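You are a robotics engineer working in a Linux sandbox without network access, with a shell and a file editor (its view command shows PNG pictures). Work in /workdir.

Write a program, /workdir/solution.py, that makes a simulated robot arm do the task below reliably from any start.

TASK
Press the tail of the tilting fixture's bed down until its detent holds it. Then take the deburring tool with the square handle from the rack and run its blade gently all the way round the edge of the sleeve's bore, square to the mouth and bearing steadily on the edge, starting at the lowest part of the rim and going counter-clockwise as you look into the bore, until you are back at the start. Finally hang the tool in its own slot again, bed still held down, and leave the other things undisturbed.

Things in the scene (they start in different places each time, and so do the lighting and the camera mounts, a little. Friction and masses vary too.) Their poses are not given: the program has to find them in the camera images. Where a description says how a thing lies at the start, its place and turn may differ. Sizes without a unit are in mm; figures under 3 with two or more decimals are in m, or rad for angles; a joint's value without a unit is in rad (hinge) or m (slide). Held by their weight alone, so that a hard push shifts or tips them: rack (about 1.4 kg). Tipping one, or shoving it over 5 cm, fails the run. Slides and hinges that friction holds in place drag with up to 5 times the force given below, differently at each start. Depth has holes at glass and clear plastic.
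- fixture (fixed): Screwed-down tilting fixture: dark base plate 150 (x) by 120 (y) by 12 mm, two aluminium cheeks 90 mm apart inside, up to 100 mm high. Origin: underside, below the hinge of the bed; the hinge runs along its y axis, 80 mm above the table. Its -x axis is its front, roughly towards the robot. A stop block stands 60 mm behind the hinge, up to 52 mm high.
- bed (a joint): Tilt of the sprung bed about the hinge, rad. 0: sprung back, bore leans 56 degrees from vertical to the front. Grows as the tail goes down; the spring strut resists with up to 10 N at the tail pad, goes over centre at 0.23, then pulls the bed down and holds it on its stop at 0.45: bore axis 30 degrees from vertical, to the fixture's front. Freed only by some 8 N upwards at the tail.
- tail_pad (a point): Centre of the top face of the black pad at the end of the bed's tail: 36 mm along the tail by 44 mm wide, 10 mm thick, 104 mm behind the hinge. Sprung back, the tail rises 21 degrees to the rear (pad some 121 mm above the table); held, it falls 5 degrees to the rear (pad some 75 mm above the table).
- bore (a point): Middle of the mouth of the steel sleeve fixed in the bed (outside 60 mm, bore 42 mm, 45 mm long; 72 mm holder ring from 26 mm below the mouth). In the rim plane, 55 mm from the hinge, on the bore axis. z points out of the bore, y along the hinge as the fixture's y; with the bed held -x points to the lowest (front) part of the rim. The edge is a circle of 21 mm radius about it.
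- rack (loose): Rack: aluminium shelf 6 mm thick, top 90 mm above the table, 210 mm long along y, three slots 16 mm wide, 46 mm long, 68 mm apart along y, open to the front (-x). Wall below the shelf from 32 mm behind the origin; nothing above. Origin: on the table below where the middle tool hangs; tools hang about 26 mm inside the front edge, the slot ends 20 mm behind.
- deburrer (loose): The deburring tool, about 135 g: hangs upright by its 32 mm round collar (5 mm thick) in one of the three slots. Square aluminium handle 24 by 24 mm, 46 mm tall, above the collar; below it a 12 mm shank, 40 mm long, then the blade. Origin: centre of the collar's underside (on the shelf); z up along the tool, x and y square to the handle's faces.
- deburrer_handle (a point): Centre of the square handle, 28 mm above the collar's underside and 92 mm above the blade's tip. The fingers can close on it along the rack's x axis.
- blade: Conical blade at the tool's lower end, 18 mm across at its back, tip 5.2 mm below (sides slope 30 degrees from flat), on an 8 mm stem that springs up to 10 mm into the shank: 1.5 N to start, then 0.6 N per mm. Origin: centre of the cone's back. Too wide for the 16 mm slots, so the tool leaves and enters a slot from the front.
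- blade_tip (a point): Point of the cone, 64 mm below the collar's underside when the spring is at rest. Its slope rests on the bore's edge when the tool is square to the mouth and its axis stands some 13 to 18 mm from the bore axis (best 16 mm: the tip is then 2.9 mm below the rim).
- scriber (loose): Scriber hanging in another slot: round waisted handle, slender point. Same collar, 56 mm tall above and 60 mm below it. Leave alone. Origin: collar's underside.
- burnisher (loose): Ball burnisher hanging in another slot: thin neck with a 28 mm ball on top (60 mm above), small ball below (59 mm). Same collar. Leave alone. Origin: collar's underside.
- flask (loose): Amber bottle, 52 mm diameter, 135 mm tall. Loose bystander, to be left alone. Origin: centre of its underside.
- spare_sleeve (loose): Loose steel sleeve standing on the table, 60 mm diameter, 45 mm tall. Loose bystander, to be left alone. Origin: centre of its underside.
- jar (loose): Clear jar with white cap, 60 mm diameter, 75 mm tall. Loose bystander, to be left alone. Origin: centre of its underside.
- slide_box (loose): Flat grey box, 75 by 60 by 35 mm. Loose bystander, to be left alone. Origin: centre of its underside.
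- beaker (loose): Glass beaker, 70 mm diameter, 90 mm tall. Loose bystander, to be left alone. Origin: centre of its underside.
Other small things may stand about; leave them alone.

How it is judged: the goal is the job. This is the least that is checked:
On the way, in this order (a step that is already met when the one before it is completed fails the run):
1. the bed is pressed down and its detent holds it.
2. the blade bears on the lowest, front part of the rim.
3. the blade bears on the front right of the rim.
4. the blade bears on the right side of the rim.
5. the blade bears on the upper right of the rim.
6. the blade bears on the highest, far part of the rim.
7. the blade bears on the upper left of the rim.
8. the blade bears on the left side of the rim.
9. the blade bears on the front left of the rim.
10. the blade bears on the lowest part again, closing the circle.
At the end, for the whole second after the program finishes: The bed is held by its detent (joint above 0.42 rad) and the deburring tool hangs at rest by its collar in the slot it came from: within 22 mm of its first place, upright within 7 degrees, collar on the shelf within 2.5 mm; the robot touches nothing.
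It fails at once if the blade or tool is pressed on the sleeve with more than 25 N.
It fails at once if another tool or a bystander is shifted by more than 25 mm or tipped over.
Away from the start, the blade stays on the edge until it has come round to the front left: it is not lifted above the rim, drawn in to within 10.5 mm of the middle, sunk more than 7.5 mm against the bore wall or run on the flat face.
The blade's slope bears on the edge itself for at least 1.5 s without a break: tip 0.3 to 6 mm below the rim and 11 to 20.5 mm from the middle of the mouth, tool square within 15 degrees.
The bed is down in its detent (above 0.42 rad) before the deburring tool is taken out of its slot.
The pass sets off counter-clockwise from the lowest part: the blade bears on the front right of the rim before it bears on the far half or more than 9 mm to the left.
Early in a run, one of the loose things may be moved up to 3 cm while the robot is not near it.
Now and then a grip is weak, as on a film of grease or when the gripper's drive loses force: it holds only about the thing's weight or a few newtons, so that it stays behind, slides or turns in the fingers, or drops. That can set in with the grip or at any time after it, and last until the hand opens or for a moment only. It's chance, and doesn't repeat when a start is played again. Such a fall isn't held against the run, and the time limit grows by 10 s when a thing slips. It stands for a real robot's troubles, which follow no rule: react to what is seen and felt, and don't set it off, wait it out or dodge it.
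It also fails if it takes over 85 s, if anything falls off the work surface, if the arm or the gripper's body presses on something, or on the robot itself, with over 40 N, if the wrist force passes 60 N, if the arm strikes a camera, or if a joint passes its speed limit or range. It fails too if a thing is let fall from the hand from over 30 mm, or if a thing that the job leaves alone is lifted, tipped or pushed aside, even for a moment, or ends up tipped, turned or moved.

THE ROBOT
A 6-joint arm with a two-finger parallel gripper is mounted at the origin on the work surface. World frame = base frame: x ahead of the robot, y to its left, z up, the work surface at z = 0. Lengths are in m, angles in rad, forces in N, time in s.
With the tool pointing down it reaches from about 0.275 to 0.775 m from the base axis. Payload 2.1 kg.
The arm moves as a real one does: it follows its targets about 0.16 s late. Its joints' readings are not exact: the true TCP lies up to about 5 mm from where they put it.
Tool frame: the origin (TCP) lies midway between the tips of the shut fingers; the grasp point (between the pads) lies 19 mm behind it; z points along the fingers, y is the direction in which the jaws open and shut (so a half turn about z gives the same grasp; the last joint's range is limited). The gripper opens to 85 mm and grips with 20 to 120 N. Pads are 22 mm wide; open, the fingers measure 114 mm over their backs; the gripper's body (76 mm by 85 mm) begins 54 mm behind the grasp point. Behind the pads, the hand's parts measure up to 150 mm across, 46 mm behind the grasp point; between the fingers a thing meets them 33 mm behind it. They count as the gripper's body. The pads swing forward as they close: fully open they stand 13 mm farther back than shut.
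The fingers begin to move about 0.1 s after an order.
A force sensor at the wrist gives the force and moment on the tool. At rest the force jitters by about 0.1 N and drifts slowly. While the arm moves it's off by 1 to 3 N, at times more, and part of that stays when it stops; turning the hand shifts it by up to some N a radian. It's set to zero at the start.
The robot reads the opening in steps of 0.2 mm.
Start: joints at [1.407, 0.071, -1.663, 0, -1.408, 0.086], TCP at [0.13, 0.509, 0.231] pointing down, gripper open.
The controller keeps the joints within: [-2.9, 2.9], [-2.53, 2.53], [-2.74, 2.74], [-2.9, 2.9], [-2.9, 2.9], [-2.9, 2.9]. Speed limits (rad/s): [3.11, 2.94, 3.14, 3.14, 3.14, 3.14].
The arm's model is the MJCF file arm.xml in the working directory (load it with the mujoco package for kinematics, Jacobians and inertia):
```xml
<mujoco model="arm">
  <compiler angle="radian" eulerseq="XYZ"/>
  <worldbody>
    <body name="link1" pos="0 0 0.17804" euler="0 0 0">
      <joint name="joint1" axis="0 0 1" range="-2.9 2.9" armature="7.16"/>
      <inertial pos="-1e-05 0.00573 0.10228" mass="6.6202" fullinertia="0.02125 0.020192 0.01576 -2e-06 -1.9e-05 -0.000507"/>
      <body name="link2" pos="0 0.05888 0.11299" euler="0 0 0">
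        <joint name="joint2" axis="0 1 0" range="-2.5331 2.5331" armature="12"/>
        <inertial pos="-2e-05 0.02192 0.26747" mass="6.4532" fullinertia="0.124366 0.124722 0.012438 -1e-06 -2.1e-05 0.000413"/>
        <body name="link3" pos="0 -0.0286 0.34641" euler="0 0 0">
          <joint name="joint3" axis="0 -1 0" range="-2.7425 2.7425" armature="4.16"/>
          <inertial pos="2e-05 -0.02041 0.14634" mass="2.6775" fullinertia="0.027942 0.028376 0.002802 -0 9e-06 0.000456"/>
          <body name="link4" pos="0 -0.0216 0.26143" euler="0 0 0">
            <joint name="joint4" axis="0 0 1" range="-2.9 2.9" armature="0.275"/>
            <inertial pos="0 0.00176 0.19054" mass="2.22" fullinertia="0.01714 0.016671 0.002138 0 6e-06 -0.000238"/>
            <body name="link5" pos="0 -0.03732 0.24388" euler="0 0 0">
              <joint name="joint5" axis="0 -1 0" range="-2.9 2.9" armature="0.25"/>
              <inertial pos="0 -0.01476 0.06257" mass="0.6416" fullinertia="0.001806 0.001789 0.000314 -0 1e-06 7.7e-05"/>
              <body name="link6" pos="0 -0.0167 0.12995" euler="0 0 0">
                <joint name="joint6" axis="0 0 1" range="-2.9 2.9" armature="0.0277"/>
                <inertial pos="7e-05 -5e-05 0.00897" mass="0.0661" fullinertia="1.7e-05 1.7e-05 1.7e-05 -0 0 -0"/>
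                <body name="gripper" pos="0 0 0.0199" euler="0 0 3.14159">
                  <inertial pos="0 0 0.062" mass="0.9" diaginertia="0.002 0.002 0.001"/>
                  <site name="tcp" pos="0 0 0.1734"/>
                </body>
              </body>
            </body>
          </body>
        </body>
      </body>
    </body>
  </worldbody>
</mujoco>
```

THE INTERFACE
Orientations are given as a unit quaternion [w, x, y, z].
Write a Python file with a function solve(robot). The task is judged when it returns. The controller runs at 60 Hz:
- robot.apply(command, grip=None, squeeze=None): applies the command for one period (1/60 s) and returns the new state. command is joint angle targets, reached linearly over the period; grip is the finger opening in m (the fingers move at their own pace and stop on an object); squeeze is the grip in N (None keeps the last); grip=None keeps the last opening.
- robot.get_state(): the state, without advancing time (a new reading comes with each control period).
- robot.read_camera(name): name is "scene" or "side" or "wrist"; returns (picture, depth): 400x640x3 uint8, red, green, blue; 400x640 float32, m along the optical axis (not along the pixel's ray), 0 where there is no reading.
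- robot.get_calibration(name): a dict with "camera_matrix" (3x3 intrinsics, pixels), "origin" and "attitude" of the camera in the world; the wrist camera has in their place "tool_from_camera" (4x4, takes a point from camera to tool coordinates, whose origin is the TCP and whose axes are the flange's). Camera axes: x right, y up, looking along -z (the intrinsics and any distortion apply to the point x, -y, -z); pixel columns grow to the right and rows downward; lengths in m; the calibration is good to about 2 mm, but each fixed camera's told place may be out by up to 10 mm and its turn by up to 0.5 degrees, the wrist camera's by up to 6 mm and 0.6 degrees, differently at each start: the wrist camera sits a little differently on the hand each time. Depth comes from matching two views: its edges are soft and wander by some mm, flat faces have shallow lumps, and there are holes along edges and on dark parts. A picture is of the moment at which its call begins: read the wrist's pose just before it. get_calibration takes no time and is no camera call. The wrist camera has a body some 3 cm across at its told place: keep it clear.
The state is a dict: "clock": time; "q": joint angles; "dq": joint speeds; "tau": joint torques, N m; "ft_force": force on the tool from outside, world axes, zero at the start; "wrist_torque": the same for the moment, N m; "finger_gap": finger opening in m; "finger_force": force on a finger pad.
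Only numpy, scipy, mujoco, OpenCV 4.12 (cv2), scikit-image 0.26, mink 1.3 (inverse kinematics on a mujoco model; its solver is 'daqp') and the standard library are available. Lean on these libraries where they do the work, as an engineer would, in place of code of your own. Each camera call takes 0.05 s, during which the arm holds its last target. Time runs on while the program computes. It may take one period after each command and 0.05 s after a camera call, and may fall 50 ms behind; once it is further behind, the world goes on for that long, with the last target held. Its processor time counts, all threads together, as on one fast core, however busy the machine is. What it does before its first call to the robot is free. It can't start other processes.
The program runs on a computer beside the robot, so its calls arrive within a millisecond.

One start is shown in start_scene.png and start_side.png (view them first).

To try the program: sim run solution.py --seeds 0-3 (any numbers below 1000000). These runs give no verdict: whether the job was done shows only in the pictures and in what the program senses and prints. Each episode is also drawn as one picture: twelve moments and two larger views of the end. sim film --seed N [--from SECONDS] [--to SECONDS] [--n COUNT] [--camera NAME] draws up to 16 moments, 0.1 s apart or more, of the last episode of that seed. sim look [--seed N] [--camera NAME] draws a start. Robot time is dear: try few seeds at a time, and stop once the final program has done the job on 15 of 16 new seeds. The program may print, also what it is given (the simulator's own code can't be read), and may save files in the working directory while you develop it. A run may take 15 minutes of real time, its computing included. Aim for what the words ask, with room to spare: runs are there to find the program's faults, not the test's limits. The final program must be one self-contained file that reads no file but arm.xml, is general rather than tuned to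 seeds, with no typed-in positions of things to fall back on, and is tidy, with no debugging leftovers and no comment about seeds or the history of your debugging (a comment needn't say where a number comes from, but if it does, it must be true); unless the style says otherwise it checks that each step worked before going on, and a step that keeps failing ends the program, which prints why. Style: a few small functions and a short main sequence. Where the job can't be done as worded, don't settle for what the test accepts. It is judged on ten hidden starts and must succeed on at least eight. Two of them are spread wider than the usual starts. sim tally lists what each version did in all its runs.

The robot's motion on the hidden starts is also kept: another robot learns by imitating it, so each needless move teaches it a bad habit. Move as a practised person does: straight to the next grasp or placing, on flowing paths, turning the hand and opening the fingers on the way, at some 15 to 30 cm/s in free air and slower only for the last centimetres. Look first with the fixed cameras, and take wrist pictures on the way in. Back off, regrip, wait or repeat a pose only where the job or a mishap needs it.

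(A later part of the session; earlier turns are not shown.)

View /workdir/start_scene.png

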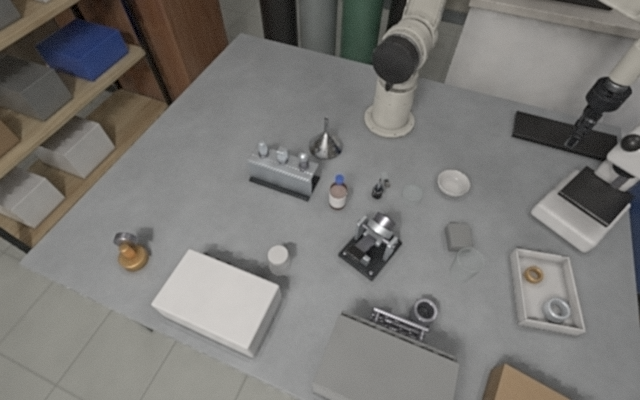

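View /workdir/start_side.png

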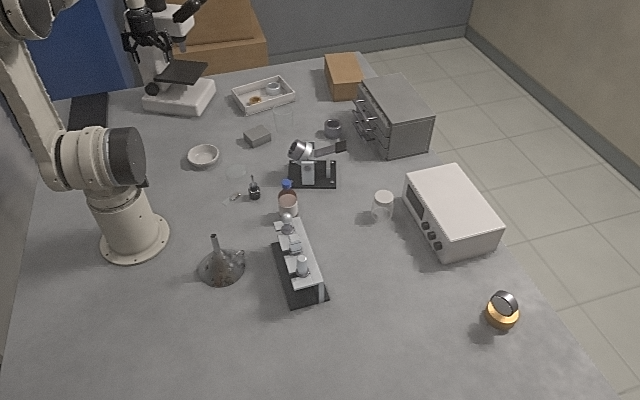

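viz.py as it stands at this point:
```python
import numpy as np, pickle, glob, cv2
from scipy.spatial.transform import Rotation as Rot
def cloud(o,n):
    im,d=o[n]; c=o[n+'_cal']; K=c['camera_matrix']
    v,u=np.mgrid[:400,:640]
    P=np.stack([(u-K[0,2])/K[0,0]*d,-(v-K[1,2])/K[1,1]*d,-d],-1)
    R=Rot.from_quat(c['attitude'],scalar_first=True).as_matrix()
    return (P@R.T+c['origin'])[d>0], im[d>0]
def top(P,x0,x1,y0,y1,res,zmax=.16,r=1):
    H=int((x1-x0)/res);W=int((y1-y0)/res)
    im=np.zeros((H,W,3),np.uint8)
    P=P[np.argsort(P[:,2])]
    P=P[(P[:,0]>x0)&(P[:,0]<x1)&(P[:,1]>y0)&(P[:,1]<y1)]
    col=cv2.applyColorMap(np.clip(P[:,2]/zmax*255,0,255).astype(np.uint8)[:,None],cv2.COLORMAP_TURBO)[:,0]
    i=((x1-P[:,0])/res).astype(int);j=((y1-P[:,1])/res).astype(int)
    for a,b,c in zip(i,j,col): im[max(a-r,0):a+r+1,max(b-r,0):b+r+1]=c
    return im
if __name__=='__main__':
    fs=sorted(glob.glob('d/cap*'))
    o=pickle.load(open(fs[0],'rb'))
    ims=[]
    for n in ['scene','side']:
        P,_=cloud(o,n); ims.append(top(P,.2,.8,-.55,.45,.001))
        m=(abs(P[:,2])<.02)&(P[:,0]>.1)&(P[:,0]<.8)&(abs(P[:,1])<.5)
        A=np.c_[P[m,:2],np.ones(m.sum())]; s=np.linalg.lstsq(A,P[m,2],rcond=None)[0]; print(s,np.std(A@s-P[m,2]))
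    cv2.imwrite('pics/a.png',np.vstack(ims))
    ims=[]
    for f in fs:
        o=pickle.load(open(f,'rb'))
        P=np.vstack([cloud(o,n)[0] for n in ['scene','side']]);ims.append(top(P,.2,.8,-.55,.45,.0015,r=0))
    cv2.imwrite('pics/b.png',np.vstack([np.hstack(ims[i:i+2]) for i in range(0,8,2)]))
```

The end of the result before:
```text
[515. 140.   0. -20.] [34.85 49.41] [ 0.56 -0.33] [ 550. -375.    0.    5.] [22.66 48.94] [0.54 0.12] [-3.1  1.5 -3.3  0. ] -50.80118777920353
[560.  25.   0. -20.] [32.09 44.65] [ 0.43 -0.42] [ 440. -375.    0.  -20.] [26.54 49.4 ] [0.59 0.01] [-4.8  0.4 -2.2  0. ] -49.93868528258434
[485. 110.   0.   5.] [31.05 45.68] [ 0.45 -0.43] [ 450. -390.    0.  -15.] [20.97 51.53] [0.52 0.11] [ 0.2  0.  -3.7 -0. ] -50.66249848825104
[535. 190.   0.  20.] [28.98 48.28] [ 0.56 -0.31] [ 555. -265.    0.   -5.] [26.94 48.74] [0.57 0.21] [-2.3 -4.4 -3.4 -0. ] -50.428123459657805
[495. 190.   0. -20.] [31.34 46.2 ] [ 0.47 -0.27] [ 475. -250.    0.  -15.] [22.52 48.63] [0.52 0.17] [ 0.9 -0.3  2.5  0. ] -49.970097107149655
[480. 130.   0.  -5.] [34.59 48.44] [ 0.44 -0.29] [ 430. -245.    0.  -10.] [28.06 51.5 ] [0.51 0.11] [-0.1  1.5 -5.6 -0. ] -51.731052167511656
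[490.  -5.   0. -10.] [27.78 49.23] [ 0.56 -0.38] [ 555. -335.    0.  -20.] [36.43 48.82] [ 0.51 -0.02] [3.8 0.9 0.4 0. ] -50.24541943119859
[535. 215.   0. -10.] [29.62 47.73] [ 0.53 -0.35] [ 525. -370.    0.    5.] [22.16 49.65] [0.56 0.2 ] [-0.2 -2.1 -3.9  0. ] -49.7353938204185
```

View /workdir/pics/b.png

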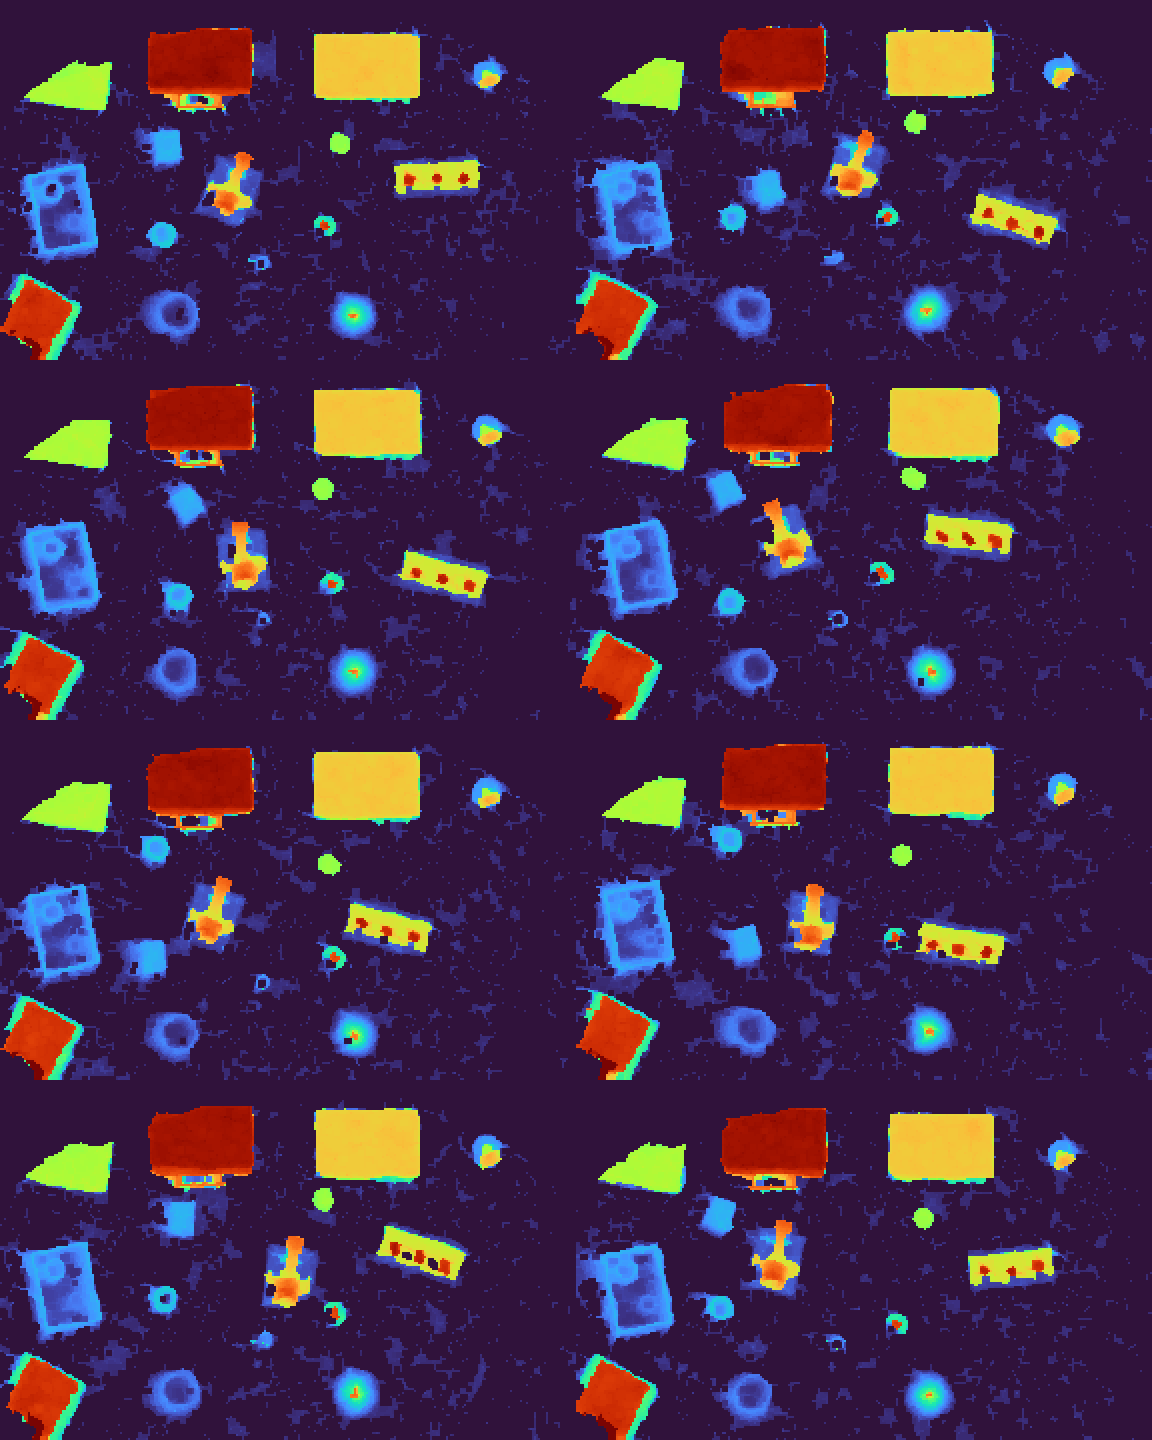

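```bash
cd /workdir; sed -i '/self.cost = cost/d;/self.height=height/d' p1.py; cat > p2.py <<'E'


# ------------------------------------------------------------------ motion

DOWN = pose(yaw=np.pi / 2, roll=np.pi)   # hand pointing down, jaws along x, camera towards +y


class Arm:
    """Cartesian motion, force and wrist pictures."""

    def __init__(self, robot):
        model = mujoco.MjModel.from_xml_path("arm.xml")
        self.commanded, self.measured = mink.Configuration(model), mink.Configuration(model)
        self.task = mink.FrameTask("tcp", "site", position_cost=1.0, orientation_cost=0.3)
        self.limits = [mink.ConfigurationLimit(model, min_distance_from_limits=0.03)]
        self.robot, self.state = robot, robot.get_state()
        self.commanded.update(self.state["q"])
        self.goal, self.grip, self.forces = self.tcp(), None, [np.zeros(3)]
        self.mount = wrist_mount(robot)

    def tcp(self):
        self.measured.update(self.state["q"])
        return self.measured.get_transform_frame_to_world("tcp", "site").as_matrix()

    def force(self, periods=4):
        return np.mean(self.forces[-periods:], axis=0)

    def look(self, step=2):
        """World points from the wrist camera, and the TCP pose they were seen from."""
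        self.state = self.robot.get_state()
        tcp, depth = self.tcp(), self.robot.read_camera("wrist")[1]
        return transform(tcp @ self.mount, camera_points(depth, self.robot.get_calibration("wrist"), step)), tcp

    def step(self, goal):
        self.task.set_target(mink.SE3.from_matrix(goal))
        velocity = mink.solve_ik(self.commanded, [self.task], DT, "daqp", 1e-6, limits=self.limits)
        self.commanded.integrate_inplace(velocity / max(1, abs(velocity).max() / 2.2), DT)
        self.goal, self.state = goal, self.robot.apply(self.commanded.q, self.grip, 80)
        self.forces.append(self.state["ft_force"])

    def wait(self, seconds):
        for _ in range(round(seconds / DT)):
            self.step(self.goal)

    def move(self, *legs, until=lambda: False):
        """Flow along (pose, speed) legs; returns True if `until` cut the move short."""
        for goal in path(self.goal, legs):
            self.step(goal)
            if until():
                return True
        return False


def path(start, legs, acceleration=0.7, lever=0.25):
    """One pose per period along a spline that rounds the corners between the legs."""
    poses, speeds = [start] + [leg[0] for leg in legs], np.array([leg[1] for leg in legs])
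    turns = Rotation.from_matrix([T[:3, :3] @ start[:3, :3].T for T in poses]).as_rotvec()
    corners = np.c_[[T[:3, 3] for T in poses], lever * turns]
    degree = min(2, len(legs))
    knots = np.r_[[0] * degree, np.linspace(0, 1, len(poses) - degree + 1), [1] * degree]
    spline, u = BSpline(knots, corners, degree), np.linspace(0, 1, 300)
    steps = np.diff(spline(u), axis=0)
    ds = norm(steps, axis=1) + 1e-9
    s = np.r_[0, np.cumsum(ds)]
    bend = np.r_[0, norm(np.diff(steps / ds[:, None], axis=0), axis=1) / ds[1:], 0] + 1e-9
    cap = np.minimum(np.interp(u, np.linspace(0, 1, len(legs)), speeds) ** 2, acceleration / bend)
    cap[[0, -1]] = 0
    v = np.sqrt((cap + 2 * acceleration * abs(s - s[:, None])).min(1))
    t = np.r_[0, np.cumsum(2 * ds / (v[1:] + v[:-1]))]
    for point in spline(np.interp(np.arange(DT, t[-1] + DT, DT), t, u)):
        goal = pose(*point[:3])
        goal[:3, :3] = Rotation.from_rotvec(point[3:] / lever).as_matrix() @ start[:3, :3]
        yield goal
E
cat > p3.py <<'E'


FAST=.28
def xyz(T): return np.round([*T[:3,3]*1000,*Rotation.from_matrix(T[:3,:3]).as_euler('ZYX',degrees=True)],1)
def see_fixture(guess,tilt,points,gates=(.015,.006,.002)):
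    return fit(fixture_shape(tilt),guess,points[points[:,2]>.008],gates,reach=.19)
def see_rack(guess,points):
    return fit(shelf_shape(),guess,points[abs(points[:,2]-SHELF)<.012],(.01,.004,.002),reach=.17)
def solve(robot):
    ff,fr=Finder(fixture_shape(0)),Finder(rack_shape())
    arm=Arm(robot)
    P=np.vstack([fixed_points(robot,n) for n in ('scene','side')])
    F,R=ff(P),fr(P);print(xyz(F),xyz(R))
    arm.grip=0
    over=F@pose(.094,0,.155)@DOWN
    arm.move((pose(.25,.30,.25)@arm.goal@pose(*-arm.goal[:3,3]@arm.goal[:3,:3]),FAST),(pose(z=.08)@over,FAST),(over,.15))
    F,n=see_fixture(F,0,arm.look()[0]);print('F',xyz(F),n)
    at=lambda t,z=0:F@pose(*(pad_pose(t)[:3,3]+(0,0,z)))@DOWN
    arm.move((at(0,.005),.08),(at(.2),.05),(at(.38),.05))
    arm.wait(.2)
    F,n=see_fixture(F,HELD,arm.look()[0],(.004,.002));print('F',xyz(F),n)
    arm.grip=.06
    over=R@pose(0,.02,.22)@DOWN
    arm.move((at(HELD,.17),FAST),(pose(z=.03)@over,FAST),(over,.2))
    P,_=arm.look();R,n=see_rack(fr(P),P);y,D=find_handle(R,P);print('R',xyz(R),n,y,xyz(inv(R)@D))
    G=pose(z=.007)@DOWN
    arm.grip=.05
    arm.move((D@pose(z=.085)@G,.2),(D@pose(z=.05)@G,.15),(D@G,.08));arm.wait(.1)
    arm.grip=0;arm.wait(.5)
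    held=inv(G)
    def inhand(held):
        P,tcp=arm.look(1);h,n=fit(deburrer_shape(),held,transform(inv(tcp),P),(.005,.002),(0,1,2,3,4),.07);print('held',xyz(G@h),n);return P,h
    inhand(held)
    L=inv(R)@D; 
    slot=lambda x,z:R@pose(x,y,SHELF+z)@pose(yaw=np.arctan2(L[1,0],L[0,0]))
    B=F@bore_pose(HELD)
    rim=lambda a,z,r=.016:B@pose(-r*np.cos(a),-r*np.sin(a),TIP-.0029+z)@inv(held)
    arm.move((slot(L[0,3],.012)@G,.06),(slot(-.045,.015)@G,.1),(slot(-.05,.16)@G,FAST),(rim(0,.08),FAST),(rim(0,.025),.12))
    arm.wait(.1)
    P,held=inhand(held)
    F,n=see_fixture(F,HELD,P[::3],(.006,.002));print('F',xyz(F),n);B=F@bore_pose(HELD)
    arm.move((rim(0,.006),.06));arm.move((rim(0,-.003),.02));arm.wait(.2)
    inhand(held)
    for a in np.linspace(0,2*np.pi+.3,270): arm.step(rim(a,-.003))
    arm.move((rim(.3,.08),.15),(slot(-.05,.16)@inv(held),FAST),(slot(-.05,.03)@inv(held),.15));arm.wait(.1)
    P,held=inhand(held)
    R2,n=see_rack(R,P);print('R',xyz(R2),n)
    arm.move((slot(-.04,.015)@inv(held),.08),(slot(L[0,3],.012)@inv(held),.06),(slot(L[0,3],.001)@inv(held),.03));arm.wait(.2)
    arm.grip=.05;arm.wait(.3)
    arm.move((pose(z=.09)@arm.goal,.2));arm.wait(.1)
    P,_=arm.look();print(xyz(inv(R)@find_handle(R,P)[1]))
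E
cat > logwrap.py <<'E'


import pickle, os
_solve = solve
class _Log:
    def __init__(s, r): s.r=r; s.st=[]; s.pics=[]
    def get_state(s): return s.r.get_state()
    def get_calibration(s,n): return s.r.get_calibration(n)
    def apply(s,q,grip=None,squeeze=None):
        st=s.r.apply(q,grip,squeeze); s.st.append(dict(st,cmd=np.array(q),grip=grip)); return st
    def read_camera(s,n):
        st=s.r.get_state(); o=s.r.read_camera(n); s.pics.append((n,st,o[0],o[1],s.r.get_calibration(n))); return o
def solve(robot):
    L=_Log(robot)
    try: _solve(L)
    finally:
        name='d/run_%d.pkl'%(abs(robot.get_calibration('scene')['origin'][0])*1e7%100000)
        f=open(name,'wb'); pickle.dump((L.st,L.pics),f); f.close(); print(name)
E
cat p1.py p2.py p3.py logwrap.py > dev.py; sim run dev.py --seeds 0-3
```

```text
seed 0: ran (26.03 s, 0.38 s of it while the program computed)
  peaks (forces smoothed over 0.04 s; joint_speed as a share of its limit): {'wrist_N': 7.78, 'joint_speed': 0.36}
  printed:
    [510. 145.   0. -20.   0.   0.] [ 550. -375.    0.    5.    0.    0.]
    F [515.4 148.1   1.9 -21.6   0.    0. ] 9084
    F [515.7 148.1   1.8 -21.4   0.    0. ] 16416
    R [ 551.4 -374.5    1.9    3.4    0.     0. ] 3728 0.068 [ 6.  69.6 90.  -7.7  0.   0. ]
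    held [-0.  -0.3 -0.9 -0.1  1.8  0. ] 10544
    held [ 0.2 -0.4 -0.9  0.1  0.9 -0. ] 10360
    F [514.4 150.2   1.4 -21.7   0.    0. ] 6028
    held [-0.3 -0.4 -0.8 -0.5  2.  -0. ] 10670
    held [ 0.5 -0.3 -1.  -0.7  1.3 -0. ] 10464
    R [ 553.3 -372.5    1.1    3.6    0.     0. ] 19914
    [ 4.2 69.  90.  -2.7  0.   0. ]
    d/run_47066.pkl
seed 1: ran (26.18 s, 0.35 s of it while the program computed)
  peaks (forces smoothed over 0.04 s; joint_speed as a share of its limit): {'wrist_N': 10.32, 'joint_speed': 0.27}
  printed:
    [540. 190.   0.  20.   0.   0.] [ 555. -265.    0.  -10.    0.    0.]
    F [5.341e+02 1.966e+02 5.000e-01 2.130e+01 0.000e+00 0.000e+00] 9390
    F [5.345e+02 1.970e+02 4.000e-01 2.130e+01 0.000e+00 0.000e+00] 16248
    R [ 549.5 -257.7    0.7   -6.8    0.     0. ] 4030 -0.068 [  2.6 -69.1  90.   -0.5   0.    0. ]
    held [ 0.6 -1.  -0.8  1.3  0.7  0. ] 10650
    held [ 0.5 -1.  -0.8  1.4  0.5 -0. ] 10500
    F [534.6 197.9   1.4  20.9   0.    0. ] 6226
    held [-0.4 -1.1 -0.7  1.   2.2 -0. ] 10914
    held [ 0.7 -1.  -0.8  0.7  0.7 -0. ] 10535
    R [ 5.497e+02 -2.580e+02  3.000e-01 -6.700e+00  0.000e+00  0.000e+00] 31203
    [  0.9 -67.   90.    1.6   0.    0. ]
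    d/run_92305.pkl
seed 2: ran (25.43 s, 0.48 s of it while the program computed)
  peaks (forces smoothed over 0.04 s; joint_speed as a share of its limit): {'wrist_N': 8.69, 'joint_speed': 0.29}
  printed:
    [560.  25.   0. -20.   0.   0.] [ 440. -375.    0.  -20.    0.    0.]
    F [ 5.584e+02  1.960e+01  4.000e-01 -1.840e+01  0.000e+00  0.000e+00] 8532
    F [ 5.584e+02  1.980e+01  2.000e-01 -1.830e+01  0.000e+00  0.000e+00] 15978
    R [ 435.  -379.9    1.   -18.2    0.     0. ] 3682 0.0 [ 1.1  0.4 90.  -1.5  0.   0. ]
    held [-0.5 -1.2 -0.9 -1.8  1.1 -0. ] 10233
    held [ 0.3 -1.3 -0.9 -1.6  0.8 -0. ] 10190
    F [559.9  20.2   2.1 -18.2   0.    0. ] 6092
    held [-0.9 -1.3 -0.7 -1.6  2.3 -0. ] 10338
    held [ 0.7 -1.2 -0.9 -1.9  0.4 -0. ] 10136
    R [ 435.2 -380.5    1.1  -18.2    0.     0. ] 30087
    [-0.   1.1 90.  -6.4  0.   0. ]
    d/run_27331.pkl
seed 3: ran (26.57 s, 0.38 s of it while the program computed)
  peaks (forces smoothed over 0.04 s; joint_speed as a share of its limit): {'wrist_N': 9.48, 'joint_speed': 0.29}
  printed:
    [485. 110.   0.   5.   0.   0.] [ 450. -390.    0.  -15.    0.    0.]
    F [480.4 112.2   1.    4.1   0.    0. ] 9147
    F [480.8 112.5   0.9   4.4   0.    0. ] 16944
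    R [ 445.8 -388.6    1.   -14.8    0.     0. ] 4022 -0.068 [  4.1 -66.2  90.    1.2   0.    0. ]
    held [ 0.5 -1.6 -0.3  0.1  0.7 -0. ] 10780
    held [ 0.8 -1.7 -0.3  0.2  0.5  0. ] 10825
    F [480.3 113.    1.2   4.2   0.    0. ] 5908
    held [-0.4 -1.7 -0.2  0.2  2.2 -0. ] 10650
    held [ 0.9 -1.6 -0.3  0.6  0.6  0. ] 10724
    R [ 446.6 -387.     0.6  -14.6    0.     0. ] 31077
    [  2.  -67.3  90.    2.5   0.    0. ]
    d/run_32585.pkl
seed 0 drawn, picture: /workdir/pics/film_14_0.png
seed 1 drawn, picture: /workdir/pics/film_14_1.png
seed 2 drawn, picture: /workdir/pics/film_14_2.png
seed 3 drawn, picture: /workdir/pics/film_14_3.png
4 run
```

```bash
cd /workdir; cat > show.py <<'E'
import sys,pickle,numpy as np,cv2,mujoco
np.set_printoptions(precision=2,suppress=True,linewidth=200,floatmode='fixed')
m=mujoco.MjModel.from_xml_path('arm.xml');d=mujoco.MjData(m)
def fk(q):
    d.qpos[:]=q;mujoco.mj_kinematics(m,d);T=np.eye(4);T[:3,:3]=d.site_xmat[0].reshape(3,3);T[:3,3]=d.site_xpos[0];return T
if __name__=='__main__':
    st,pics=pickle.load(open('d/run_%s.pkl'%sys.argv[1],'rb'));t0,t1,k=float(sys.argv[2]),float(sys.argv[3]),int(sys.argv[4])
    S=[s for s in st if t0<=s['clock']<=t1]
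    for i in range(0,len(S)-k,k):
        s=S[i];T=fk(s['q']);f=np.mean([x['ft_force'] for x in S[i:i+k]],0);mo=np.mean([x['wrist_torque'] for x in S[i:i+k]],0)
        print('%.2f'%s['clock'],(T[:3,3]*1e3).round(1),'v%3.0f'%(np.linalg.norm(fk(S[i+k]['q'])[:3,3]-T[:3,3])/(S[i+k]['clock']-s['clock'])*1e3),'Ftool',f@T[:3,:3],'M',mo@T[:3,:3],'gap %.1f ff %.1f'%(s['finger_gap']*1e3,s['finger_force']))
    rows=[]
    for n,s,im,dp,c in pics:
        if n=='wrist' and t0<=s['clock']<=t1:
            e=cv2.applyColorMap(np.clip((dp-.1)/.25*255,0,255).astype(np.uint8),cv2.COLORMAP_TURBO);e[dp==0]=0
            im=cv2.putText(im[...,::-1].copy(),'%.2f'%s['clock'],(5,20),0,.7,(0,255,255));rows.append(np.hstack([im,e]))
    if rows: cv2.imwrite('pics/a.png',np.vstack(rows[:5]))
E
python show.py 47066 8.5 27 10
```

View /workdir/pics/a.png

```text
8.51 [ 553.50 -304.90  148.60] v118 Ftool [-0.12 -0.16  0.30] M [ 0.01  0.00 -0.00] gap 50.0 ff 0.0
8.68 [ 553.10 -304.70  129.00] v 95 Ftool [ 0.06  0.17 -0.01] M [ 0.00 -0.00  0.00] gap 50.0 ff 0.0
8.84 [ 553.20 -304.80  113.10] v 72 Ftool [-0.16 -0.30  0.12] M [ 0.00 -0.00  0.00] gap 50.0 ff 0.0
9.01 [ 552.80 -304.60  101.00] v 11 Ftool [-0.02 -0.26  0.03] M [ 0.01 -0.00  0.00] gap 50.0 ff 0.0
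9.18 [ 553.20 -304.80   99.20] v  1 Ftool [-0.00  0.30 -0.53] M [-0.03 -0.00 -0.00] gap 44.2 ff 0.0
9.34 [ 553.40 -304.90   99.20] v  0 Ftool [ 0.08 -0.23 -7.85] M [-0.00 -0.02  0.00] gap 23.2 ff 80.8
9.51 [ 553.40 -304.90   99.20] v  1 Ftool [-0.06 -0.12 -6.51] M [-0.02 -0.04  0.00] gap 23.2 ff 80.0
9.72 [ 553.40 -304.90   99.30] v 43 Ftool [0.19 0.17 1.89] M [-0.03  0.01  0.00] gap 23.2 ff 79.1
9.89 [ 548.90 -305.50  104.80] v 85 Ftool [ 0.39 -0.03  1.83] M [-0.03 -0.00 -0.00] gap 23.2 ff 79.0
10.06 [ 536.30 -307.10  111.10] v100 Ftool [ 0.45 -0.05  1.98] M [-0.00  0.00  0.00] gap 23.2 ff 79.0
10.22 [ 520.40 -308.20  115.70] v151 Ftool [-0.05 -0.53  2.65] M [ 0.02 -0.00 -0.00] gap 23.2 ff 79.0
10.39 [ 507.20 -309.10  137.10] v215 Ftool [ 0.04 -0.27  1.84] M [ 0.02 -0.01  0.00] gap 23.2 ff 79.0
10.56 [ 501.10 -309.50  172.30] v172 Ftool [-0.71  0.29  0.92] M [-0.01 -0.04 -0.00] gap 23.2 ff 79.0
10.72 [ 498.40 -306.20  200.60] v187 Ftool [-1.53 -0.01  1.54] M [-0.01 -0.08 -0.00] gap 23.2 ff 79.0
10.89 [ 493.80 -284.80  222.70] v259 Ftool [-0.88  0.40  1.45] M [ 0.03 -0.04 -0.00] gap 23.2 ff 79.0
11.06 [ 486.40 -246.00  240.00] v272 Ftool [-0.08 -0.49  1.57] M [ 0.08  0.00 -0.00] gap 23.2 ff 78.9
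11.22 [ 478.60 -202.30  249.30] v268 Ftool [-0.32 -0.45  1.33] M [ 0.13  0.01 -0.00] gap 23.2 ff 78.8
11.39 [ 470.50 -158.60  253.70] v268 Ftool [-0.44 -0.28  2.52] M [0.17 0.01 0.00] gap 23.2 ff 78.8
11.56 [ 462.50 -114.60  255.50] v268 Ftool [-0.47 -0.33  1.04] M [ 0.21  0.02 -0.00] gap 23.2 ff 78.8
11.72 [454.60 -70.70 255.70] v263 Ftool [-0.66 -0.47  1.21] M [0.26 0.03 0.00] gap 23.2 ff 78.8
11.89 [447.00 -27.50 254.70] v251 Ftool [-0.25 -0.14  1.82] M [ 0.31  0.03 -0.00] gap 23.2 ff 78.8
12.06 [440.20  13.70 252.90] v236 Ftool [ 0.05 -0.35  1.78] M [0.34 0.03 0.00] gap 23.2 ff 78.8
12.22 [434.30  52.50 250.00] v220 Ftool [ 0.48 -0.68  1.57] M [0.38 0.03 0.00] gap 23.2 ff 78.8
12.39 [429.50  88.60 246.40] v203 Ftool [ 0.56 -1.16  1.06] M [0.41 0.02 0.00] gap 23.2 ff 78.8
12.56 [426.10 121.80 241.00] v183 Ftool [ 0.25 -0.86  1.12] M [0.44 0.02 0.00] gap 23.2 ff 78.8
12.72 [424.70 151.00 232.70] v155 Ftool [ 0.28 -1.06  0.95] M [0.48 0.04 0.00] gap 23.2 ff 78.8
12.89 [426.60 173.00 219.30] v 94 Ftool [ 0.39 -0.82  1.49] M [0.51 0.06 0.00] gap 23.2 ff 78.8
13.06 [431.50 179.70 206.00] v 14 Ftool [ 0.15 -0.79  1.58] M [0.49 0.01 0.00] gap 23.2 ff 78.8
13.33 [434.20 180.10 203.10] v 37 Ftool [ 0.12 -0.73  0.81] M [ 0.48  0.00 -0.00] gap 23.2 ff 78.8
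13.50 [436.60 180.20 197.40] v 59 Ftool [ 0.21 -1.00  1.42] M [0.50 0.01 0.00] gap 23.2 ff 78.8
13.67 [439.60 179.60 188.10] v 23 Ftool [ 0.12 -0.81  1.48] M [0.51 0.01 0.00] gap 23.2 ff 78.8
13.83 [441.50 179.60 184.70] v 19 Ftool [ 0.01 -0.86  1.02] M [0.50 0.01 0.00] gap 23.2 ff 78.8
14.00 [443.20 179.10 182.20] v 20 Ftool [ 0.20 -0.58  0.42] M [0.45 0.00 0.00] gap 23.2 ff 78.8
14.17 [444.80 178.40 179.40] v  5 Ftool [ 0.12  0.21 -1.31] M [0.26 0.00 0.00] gap 23.2 ff 78.8
14.38 [445.30 178.20 178.40] v  7 Ftool [ 0.49  0.94 -1.74] M [ 0.08  0.08 -0.00] gap 23.2 ff 78.9
14.55 [445.00 177.20 177.90] v 22 Ftool [ 1.15  0.74 -1.68] M [0.12 0.26 0.00] gap 23.2 ff 79.1
14.72 [444.30 173.60 178.50] v 24 Ftool [ 1.38  0.46 -1.59] M [0.18 0.32 0.00] gap 23.2 ff 79.1
14.88 [444.20 169.80 179.40] v 23 Ftool [ 1.59  0.05 -1.47] M [0.26 0.39 0.01] gap 23.2 ff 79.1
15.05 [444.90 166.20 180.50] v 23 Ftool [ 1.98 -0.32 -1.81] M [0.35 0.45 0.01] gap 23.2 ff 79.1
15.22 [446.40 162.90 181.80] v 22 Ftool [ 2.20 -0.56 -1.83] M [0.42 0.53 0.01] gap 23.2 ff 79.1
15.38 [448.40 160.10 183.20] v 27 Ftool [ 1.72 -1.07 -1.75] M [0.56 0.43 0.01] gap 23.2 ff 79.2
15.55 [451.50 158.40 185.90] v 23 Ftool [ 1.57 -1.23 -1.22] M [0.65 0.38 0.01] gap 23.2 ff 79.2
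15.72 [454.70 157.50 187.70] v 23 Ftool [ 1.57 -1.73 -1.38] M [0.75 0.34 0.01] gap 23.2 ff 79.2
15.88 [458.10 157.50 189.40] v 23 Ftool [ 1.26 -2.05 -1.35] M [0.81 0.28 0.01] gap 23.2 ff 79.2
16.05 [461.50 158.30 191.00] v 23 Ftool [ 0.74 -2.16 -1.24] M [0.86 0.18 0.01] gap 23.2 ff 79.1
16.22 [464.70 160.10 192.30] v 23 Ftool [ 0.25 -2.32 -1.27] M [0.90 0.09 0.01] gap 23.2 ff 79.1
16.38 [467.60 162.50 193.20] v 22 Ftool [-0.20 -2.42 -1.39] M [ 0.90 -0.02  0.01] gap 23.2 ff 79.1
16.55 [469.70 165.40 193.60] v 25 Ftool [-0.49 -2.34 -1.27] M [ 0.87 -0.13  0.01] gap 23.2 ff 79.1
16.72 [471.30 169.30 193.80] v 25 Ftool [-0.78 -2.02 -1.19] M [ 0.83 -0.22  0.01] gap 23.2 ff 79.1
16.88 [472.20 173.30 193.50] v 23 Ftool [-1.25 -1.53 -1.11] M [ 0.75 -0.29  0.01] gap 23.2 ff 79.1
17.05 [472.00 177.00 192.70] v 23 Ftool [-1.37 -1.23 -1.28] M [ 0.67 -0.35  0.01] gap 23.2 ff 79.1
17.22 [471.10 180.50 191.40] v 23 Ftool [-1.69 -1.11 -1.05] M [ 0.60 -0.41  0.00] gap 23.2 ff 79.1
17.38 [469.60 183.80 190.30] v 23 Ftool [-1.65 -0.74 -0.92] M [ 0.49 -0.41  0.00] gap 23.2 ff 79.1
17.55 [467.30 186.40 188.60] v 27 Ftool [-1.25 -0.46 -1.14] M [ 0.38 -0.36  0.00] gap 23.2 ff 79.1
17.72 [464.10 187.80 185.80] v 23 Ftool [-1.27  0.13 -1.46] M [ 0.27 -0.37  0.00] gap 23.2 ff 79.1
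17.88 [460.80 188.70 184.10] v 23 Ftool [-0.91  0.53 -1.47] M [ 0.19 -0.30  0.00] gap 23.2 ff 79.1
18.05 [457.40 188.60 182.40] v 23 Ftool [-0.74  0.79 -1.34] M [ 0.12 -0.23  0.00] gap 23.2 ff 79.1
18.22 [454.00 187.60 180.90] v 23 Ftool [-0.51  1.11 -1.38] M [ 0.07 -0.13  0.00] gap 23.2 ff 79.1
18.38 [450.90 185.70 179.60] v 23 Ftool [ 0.02  1.15 -1.53] M [ 0.05 -0.03  0.00] gap 23.2 ff 79.1
18.55 [448.20 183.10 178.80] v 22 Ftool [ 0.53  0.89 -1.50] M [0.06 0.07 0.00] gap 23.2 ff 79.1
18.72 [446.10 180.20 178.40] v 24 Ftool [ 1.01  0.78 -1.53] M [0.10 0.17 0.01] gap 23.2 ff 79.1
18.88 [444.70 176.40 178.40] v 23 Ftool [ 1.15  0.79 -0.92] M [0.12 0.25 0.00] gap 23.2 ff 79.1
19.05 [442.90 173.60 180.20] v 89 Ftool [ 0.21 -0.86  1.62] M [0.46 0.06 0.00] gap 23.2 ff 79.1
19.22 [435.20 171.40 192.70] v154 Ftool [ 0.52 -1.60  1.24] M [0.52 0.06 0.00] gap 23.2 ff 78.8
19.38 [428.40 159.00 214.10] v188 Ftool [ 0.41 -1.22  1.10] M [0.49 0.04 0.00] gap 23.2 ff 78.8
19.55 [426.30 132.10 229.90] v209 Ftool [ 0.56 -1.02  1.50] M [0.45 0.03 0.00] gap 23.2 ff 78.8
19.72 [427.80  98.80 240.00] v225 Ftool [-0.05 -1.15  1.30] M [0.42 0.03 0.00] gap 23.2 ff 78.8
19.88 [431.60  62.20 246.80] v239 Ftool [-0.12 -0.87  1.44] M [0.38 0.03 0.00] gap 23.2 ff 78.8
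20.05 [437.00  23.10 251.90] v251 Ftool [-0.13 -0.46  1.65] M [0.34 0.03 0.00] gap 23.2 ff 78.7
20.22 [443.70 -18.10 254.80] v262 Ftool [ 0.08 -0.67  1.33] M [0.30 0.03 0.00] gap 23.2 ff 78.7
20.38 [451.30 -61.10 256.20] v261 Ftool [ 0.15 -0.74  1.22] M [0.24 0.02 0.00] gap 23.2 ff 78.7
20.55 [ 459.10 -104.00  255.80] v250 Ftool [ 0.06 -0.11  1.84] M [ 0.20  0.02 -0.00] gap 23.2 ff 78.7
20.72 [ 466.70 -144.90  253.00] v238 Ftool [-0.11 -0.73  1.55] M [0.17 0.01 0.00] gap 23.2 ff 78.7
20.88 [ 473.90 -183.50  247.20] v225 Ftool [-0.23 -0.43  1.63] M [0.12 0.01 0.00] gap 23.2 ff 78.7
21.05 [ 480.60 -219.20  237.90] v212 Ftool [0.10 0.15 1.18] M [ 0.09 -0.00  0.00] gap 23.2 ff 78.7
21.22 [ 486.60 -251.10  224.00] v195 Ftool [0.15 0.17 1.17] M [ 0.06 -0.01 -0.00] gap 23.2 ff 78.7
21.38 [ 491.20 -276.80  204.70] v183 Ftool [-0.01 -0.27  1.29] M [ 0.03 -0.03  0.00] gap 23.2 ff 78.7
21.55 [ 494.60 -295.30  180.60] v166 Ftool [ 0.28 -0.25  1.52] M [ 0.02 -0.03  0.00] gap 23.2 ff 78.7
21.72 [ 496.90 -305.40  154.90] v119 Ftool [0.25 0.23 1.71] M [ 0.01 -0.02  0.00] gap 23.2 ff 78.7
21.88 [ 496.90 -308.10  135.20] v 15 Ftool [ 0.21 -0.18  1.59] M [0.02 0.00 0.00] gap 23.2 ff 78.7
22.17 [ 497.70 -309.10  131.00] v 35 Ftool [ 0.27 -0.45  1.10] M [0.04 0.00 0.00] gap 23.2 ff 78.8
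22.33 [ 500.30 -309.60  125.80] v 71 Ftool [ 0.36 -0.52  1.54] M [ 0.04 -0.00  0.00] gap 23.2 ff 78.8
22.50 [ 509.30 -308.80  118.20] v 68 Ftool [ 0.15 -0.56  1.53] M [0.03 0.00 0.00] gap 23.2 ff 78.8
22.67 [ 520.00 -307.90  114.50] v 64 Ftool [ 0.20 -0.32  1.49] M [0.02 0.00 0.00] gap 23.2 ff 78.8
22.83 [ 530.60 -307.40  113.30] v 55 Ftool [ 0.41 -0.32  1.48] M [0.02 0.00 0.00] gap 23.2 ff 78.8
23.00 [ 539.70 -306.80  111.90] v 47 Ftool [ 0.23 -0.44  1.26] M [ 0.02 -0.00 -0.00] gap 23.2 ff 78.8
23.17 [ 546.90 -306.20  109.00] v 38 Ftool [ 0.27 -0.34  1.38] M [ 0.02  0.01 -0.00] gap 23.2 ff 78.8
23.33 [ 551.20 -305.80  104.30] v 21 Ftool [ 0.26 -0.13  1.53] M [0.02 0.00 0.00] gap 23.2 ff 78.8
23.50 [ 552.20 -305.80  101.00] v  3 Ftool [ 0.25 -0.18  1.34] M [0.03 0.00 0.00] gap 23.2 ff 78.7
23.67 [ 552.60 -306.00  101.00] v  1 Ftool [ 0.13 -0.27 -0.34] M [ 0.02 -0.00  0.00] gap 26.8 ff 0.0
23.83 [ 552.80 -306.00  101.20] v  3 Ftool [ 0.11 -0.16 -0.10] M [0.02 0.00 0.00] gap 49.6 ff 0.0
24.00 [ 552.80 -306.00  101.60] v 73 Ftool [ 0.35 -0.32  0.75] M [ 0.02 -0.00  0.00] gap 50.0 ff 0.0
24.17 [ 552.20 -305.60  113.80] v182 Ftool [0.30 0.07 0.25] M [0.02 0.00 0.00] gap 50.0 ff 0.0
24.33 [ 553.10 -306.00  144.10] v184 Ftool [-0.01 -0.44 -0.46] M [0.02 0.00 0.00] gap 50.0 ff 0.0
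24.50 [ 553.60 -306.20  174.70] v 85 Ftool [ 0.05 -0.10 -0.88] M [0.02 0.01 0.00] gap 50.0 ff 0.0
```

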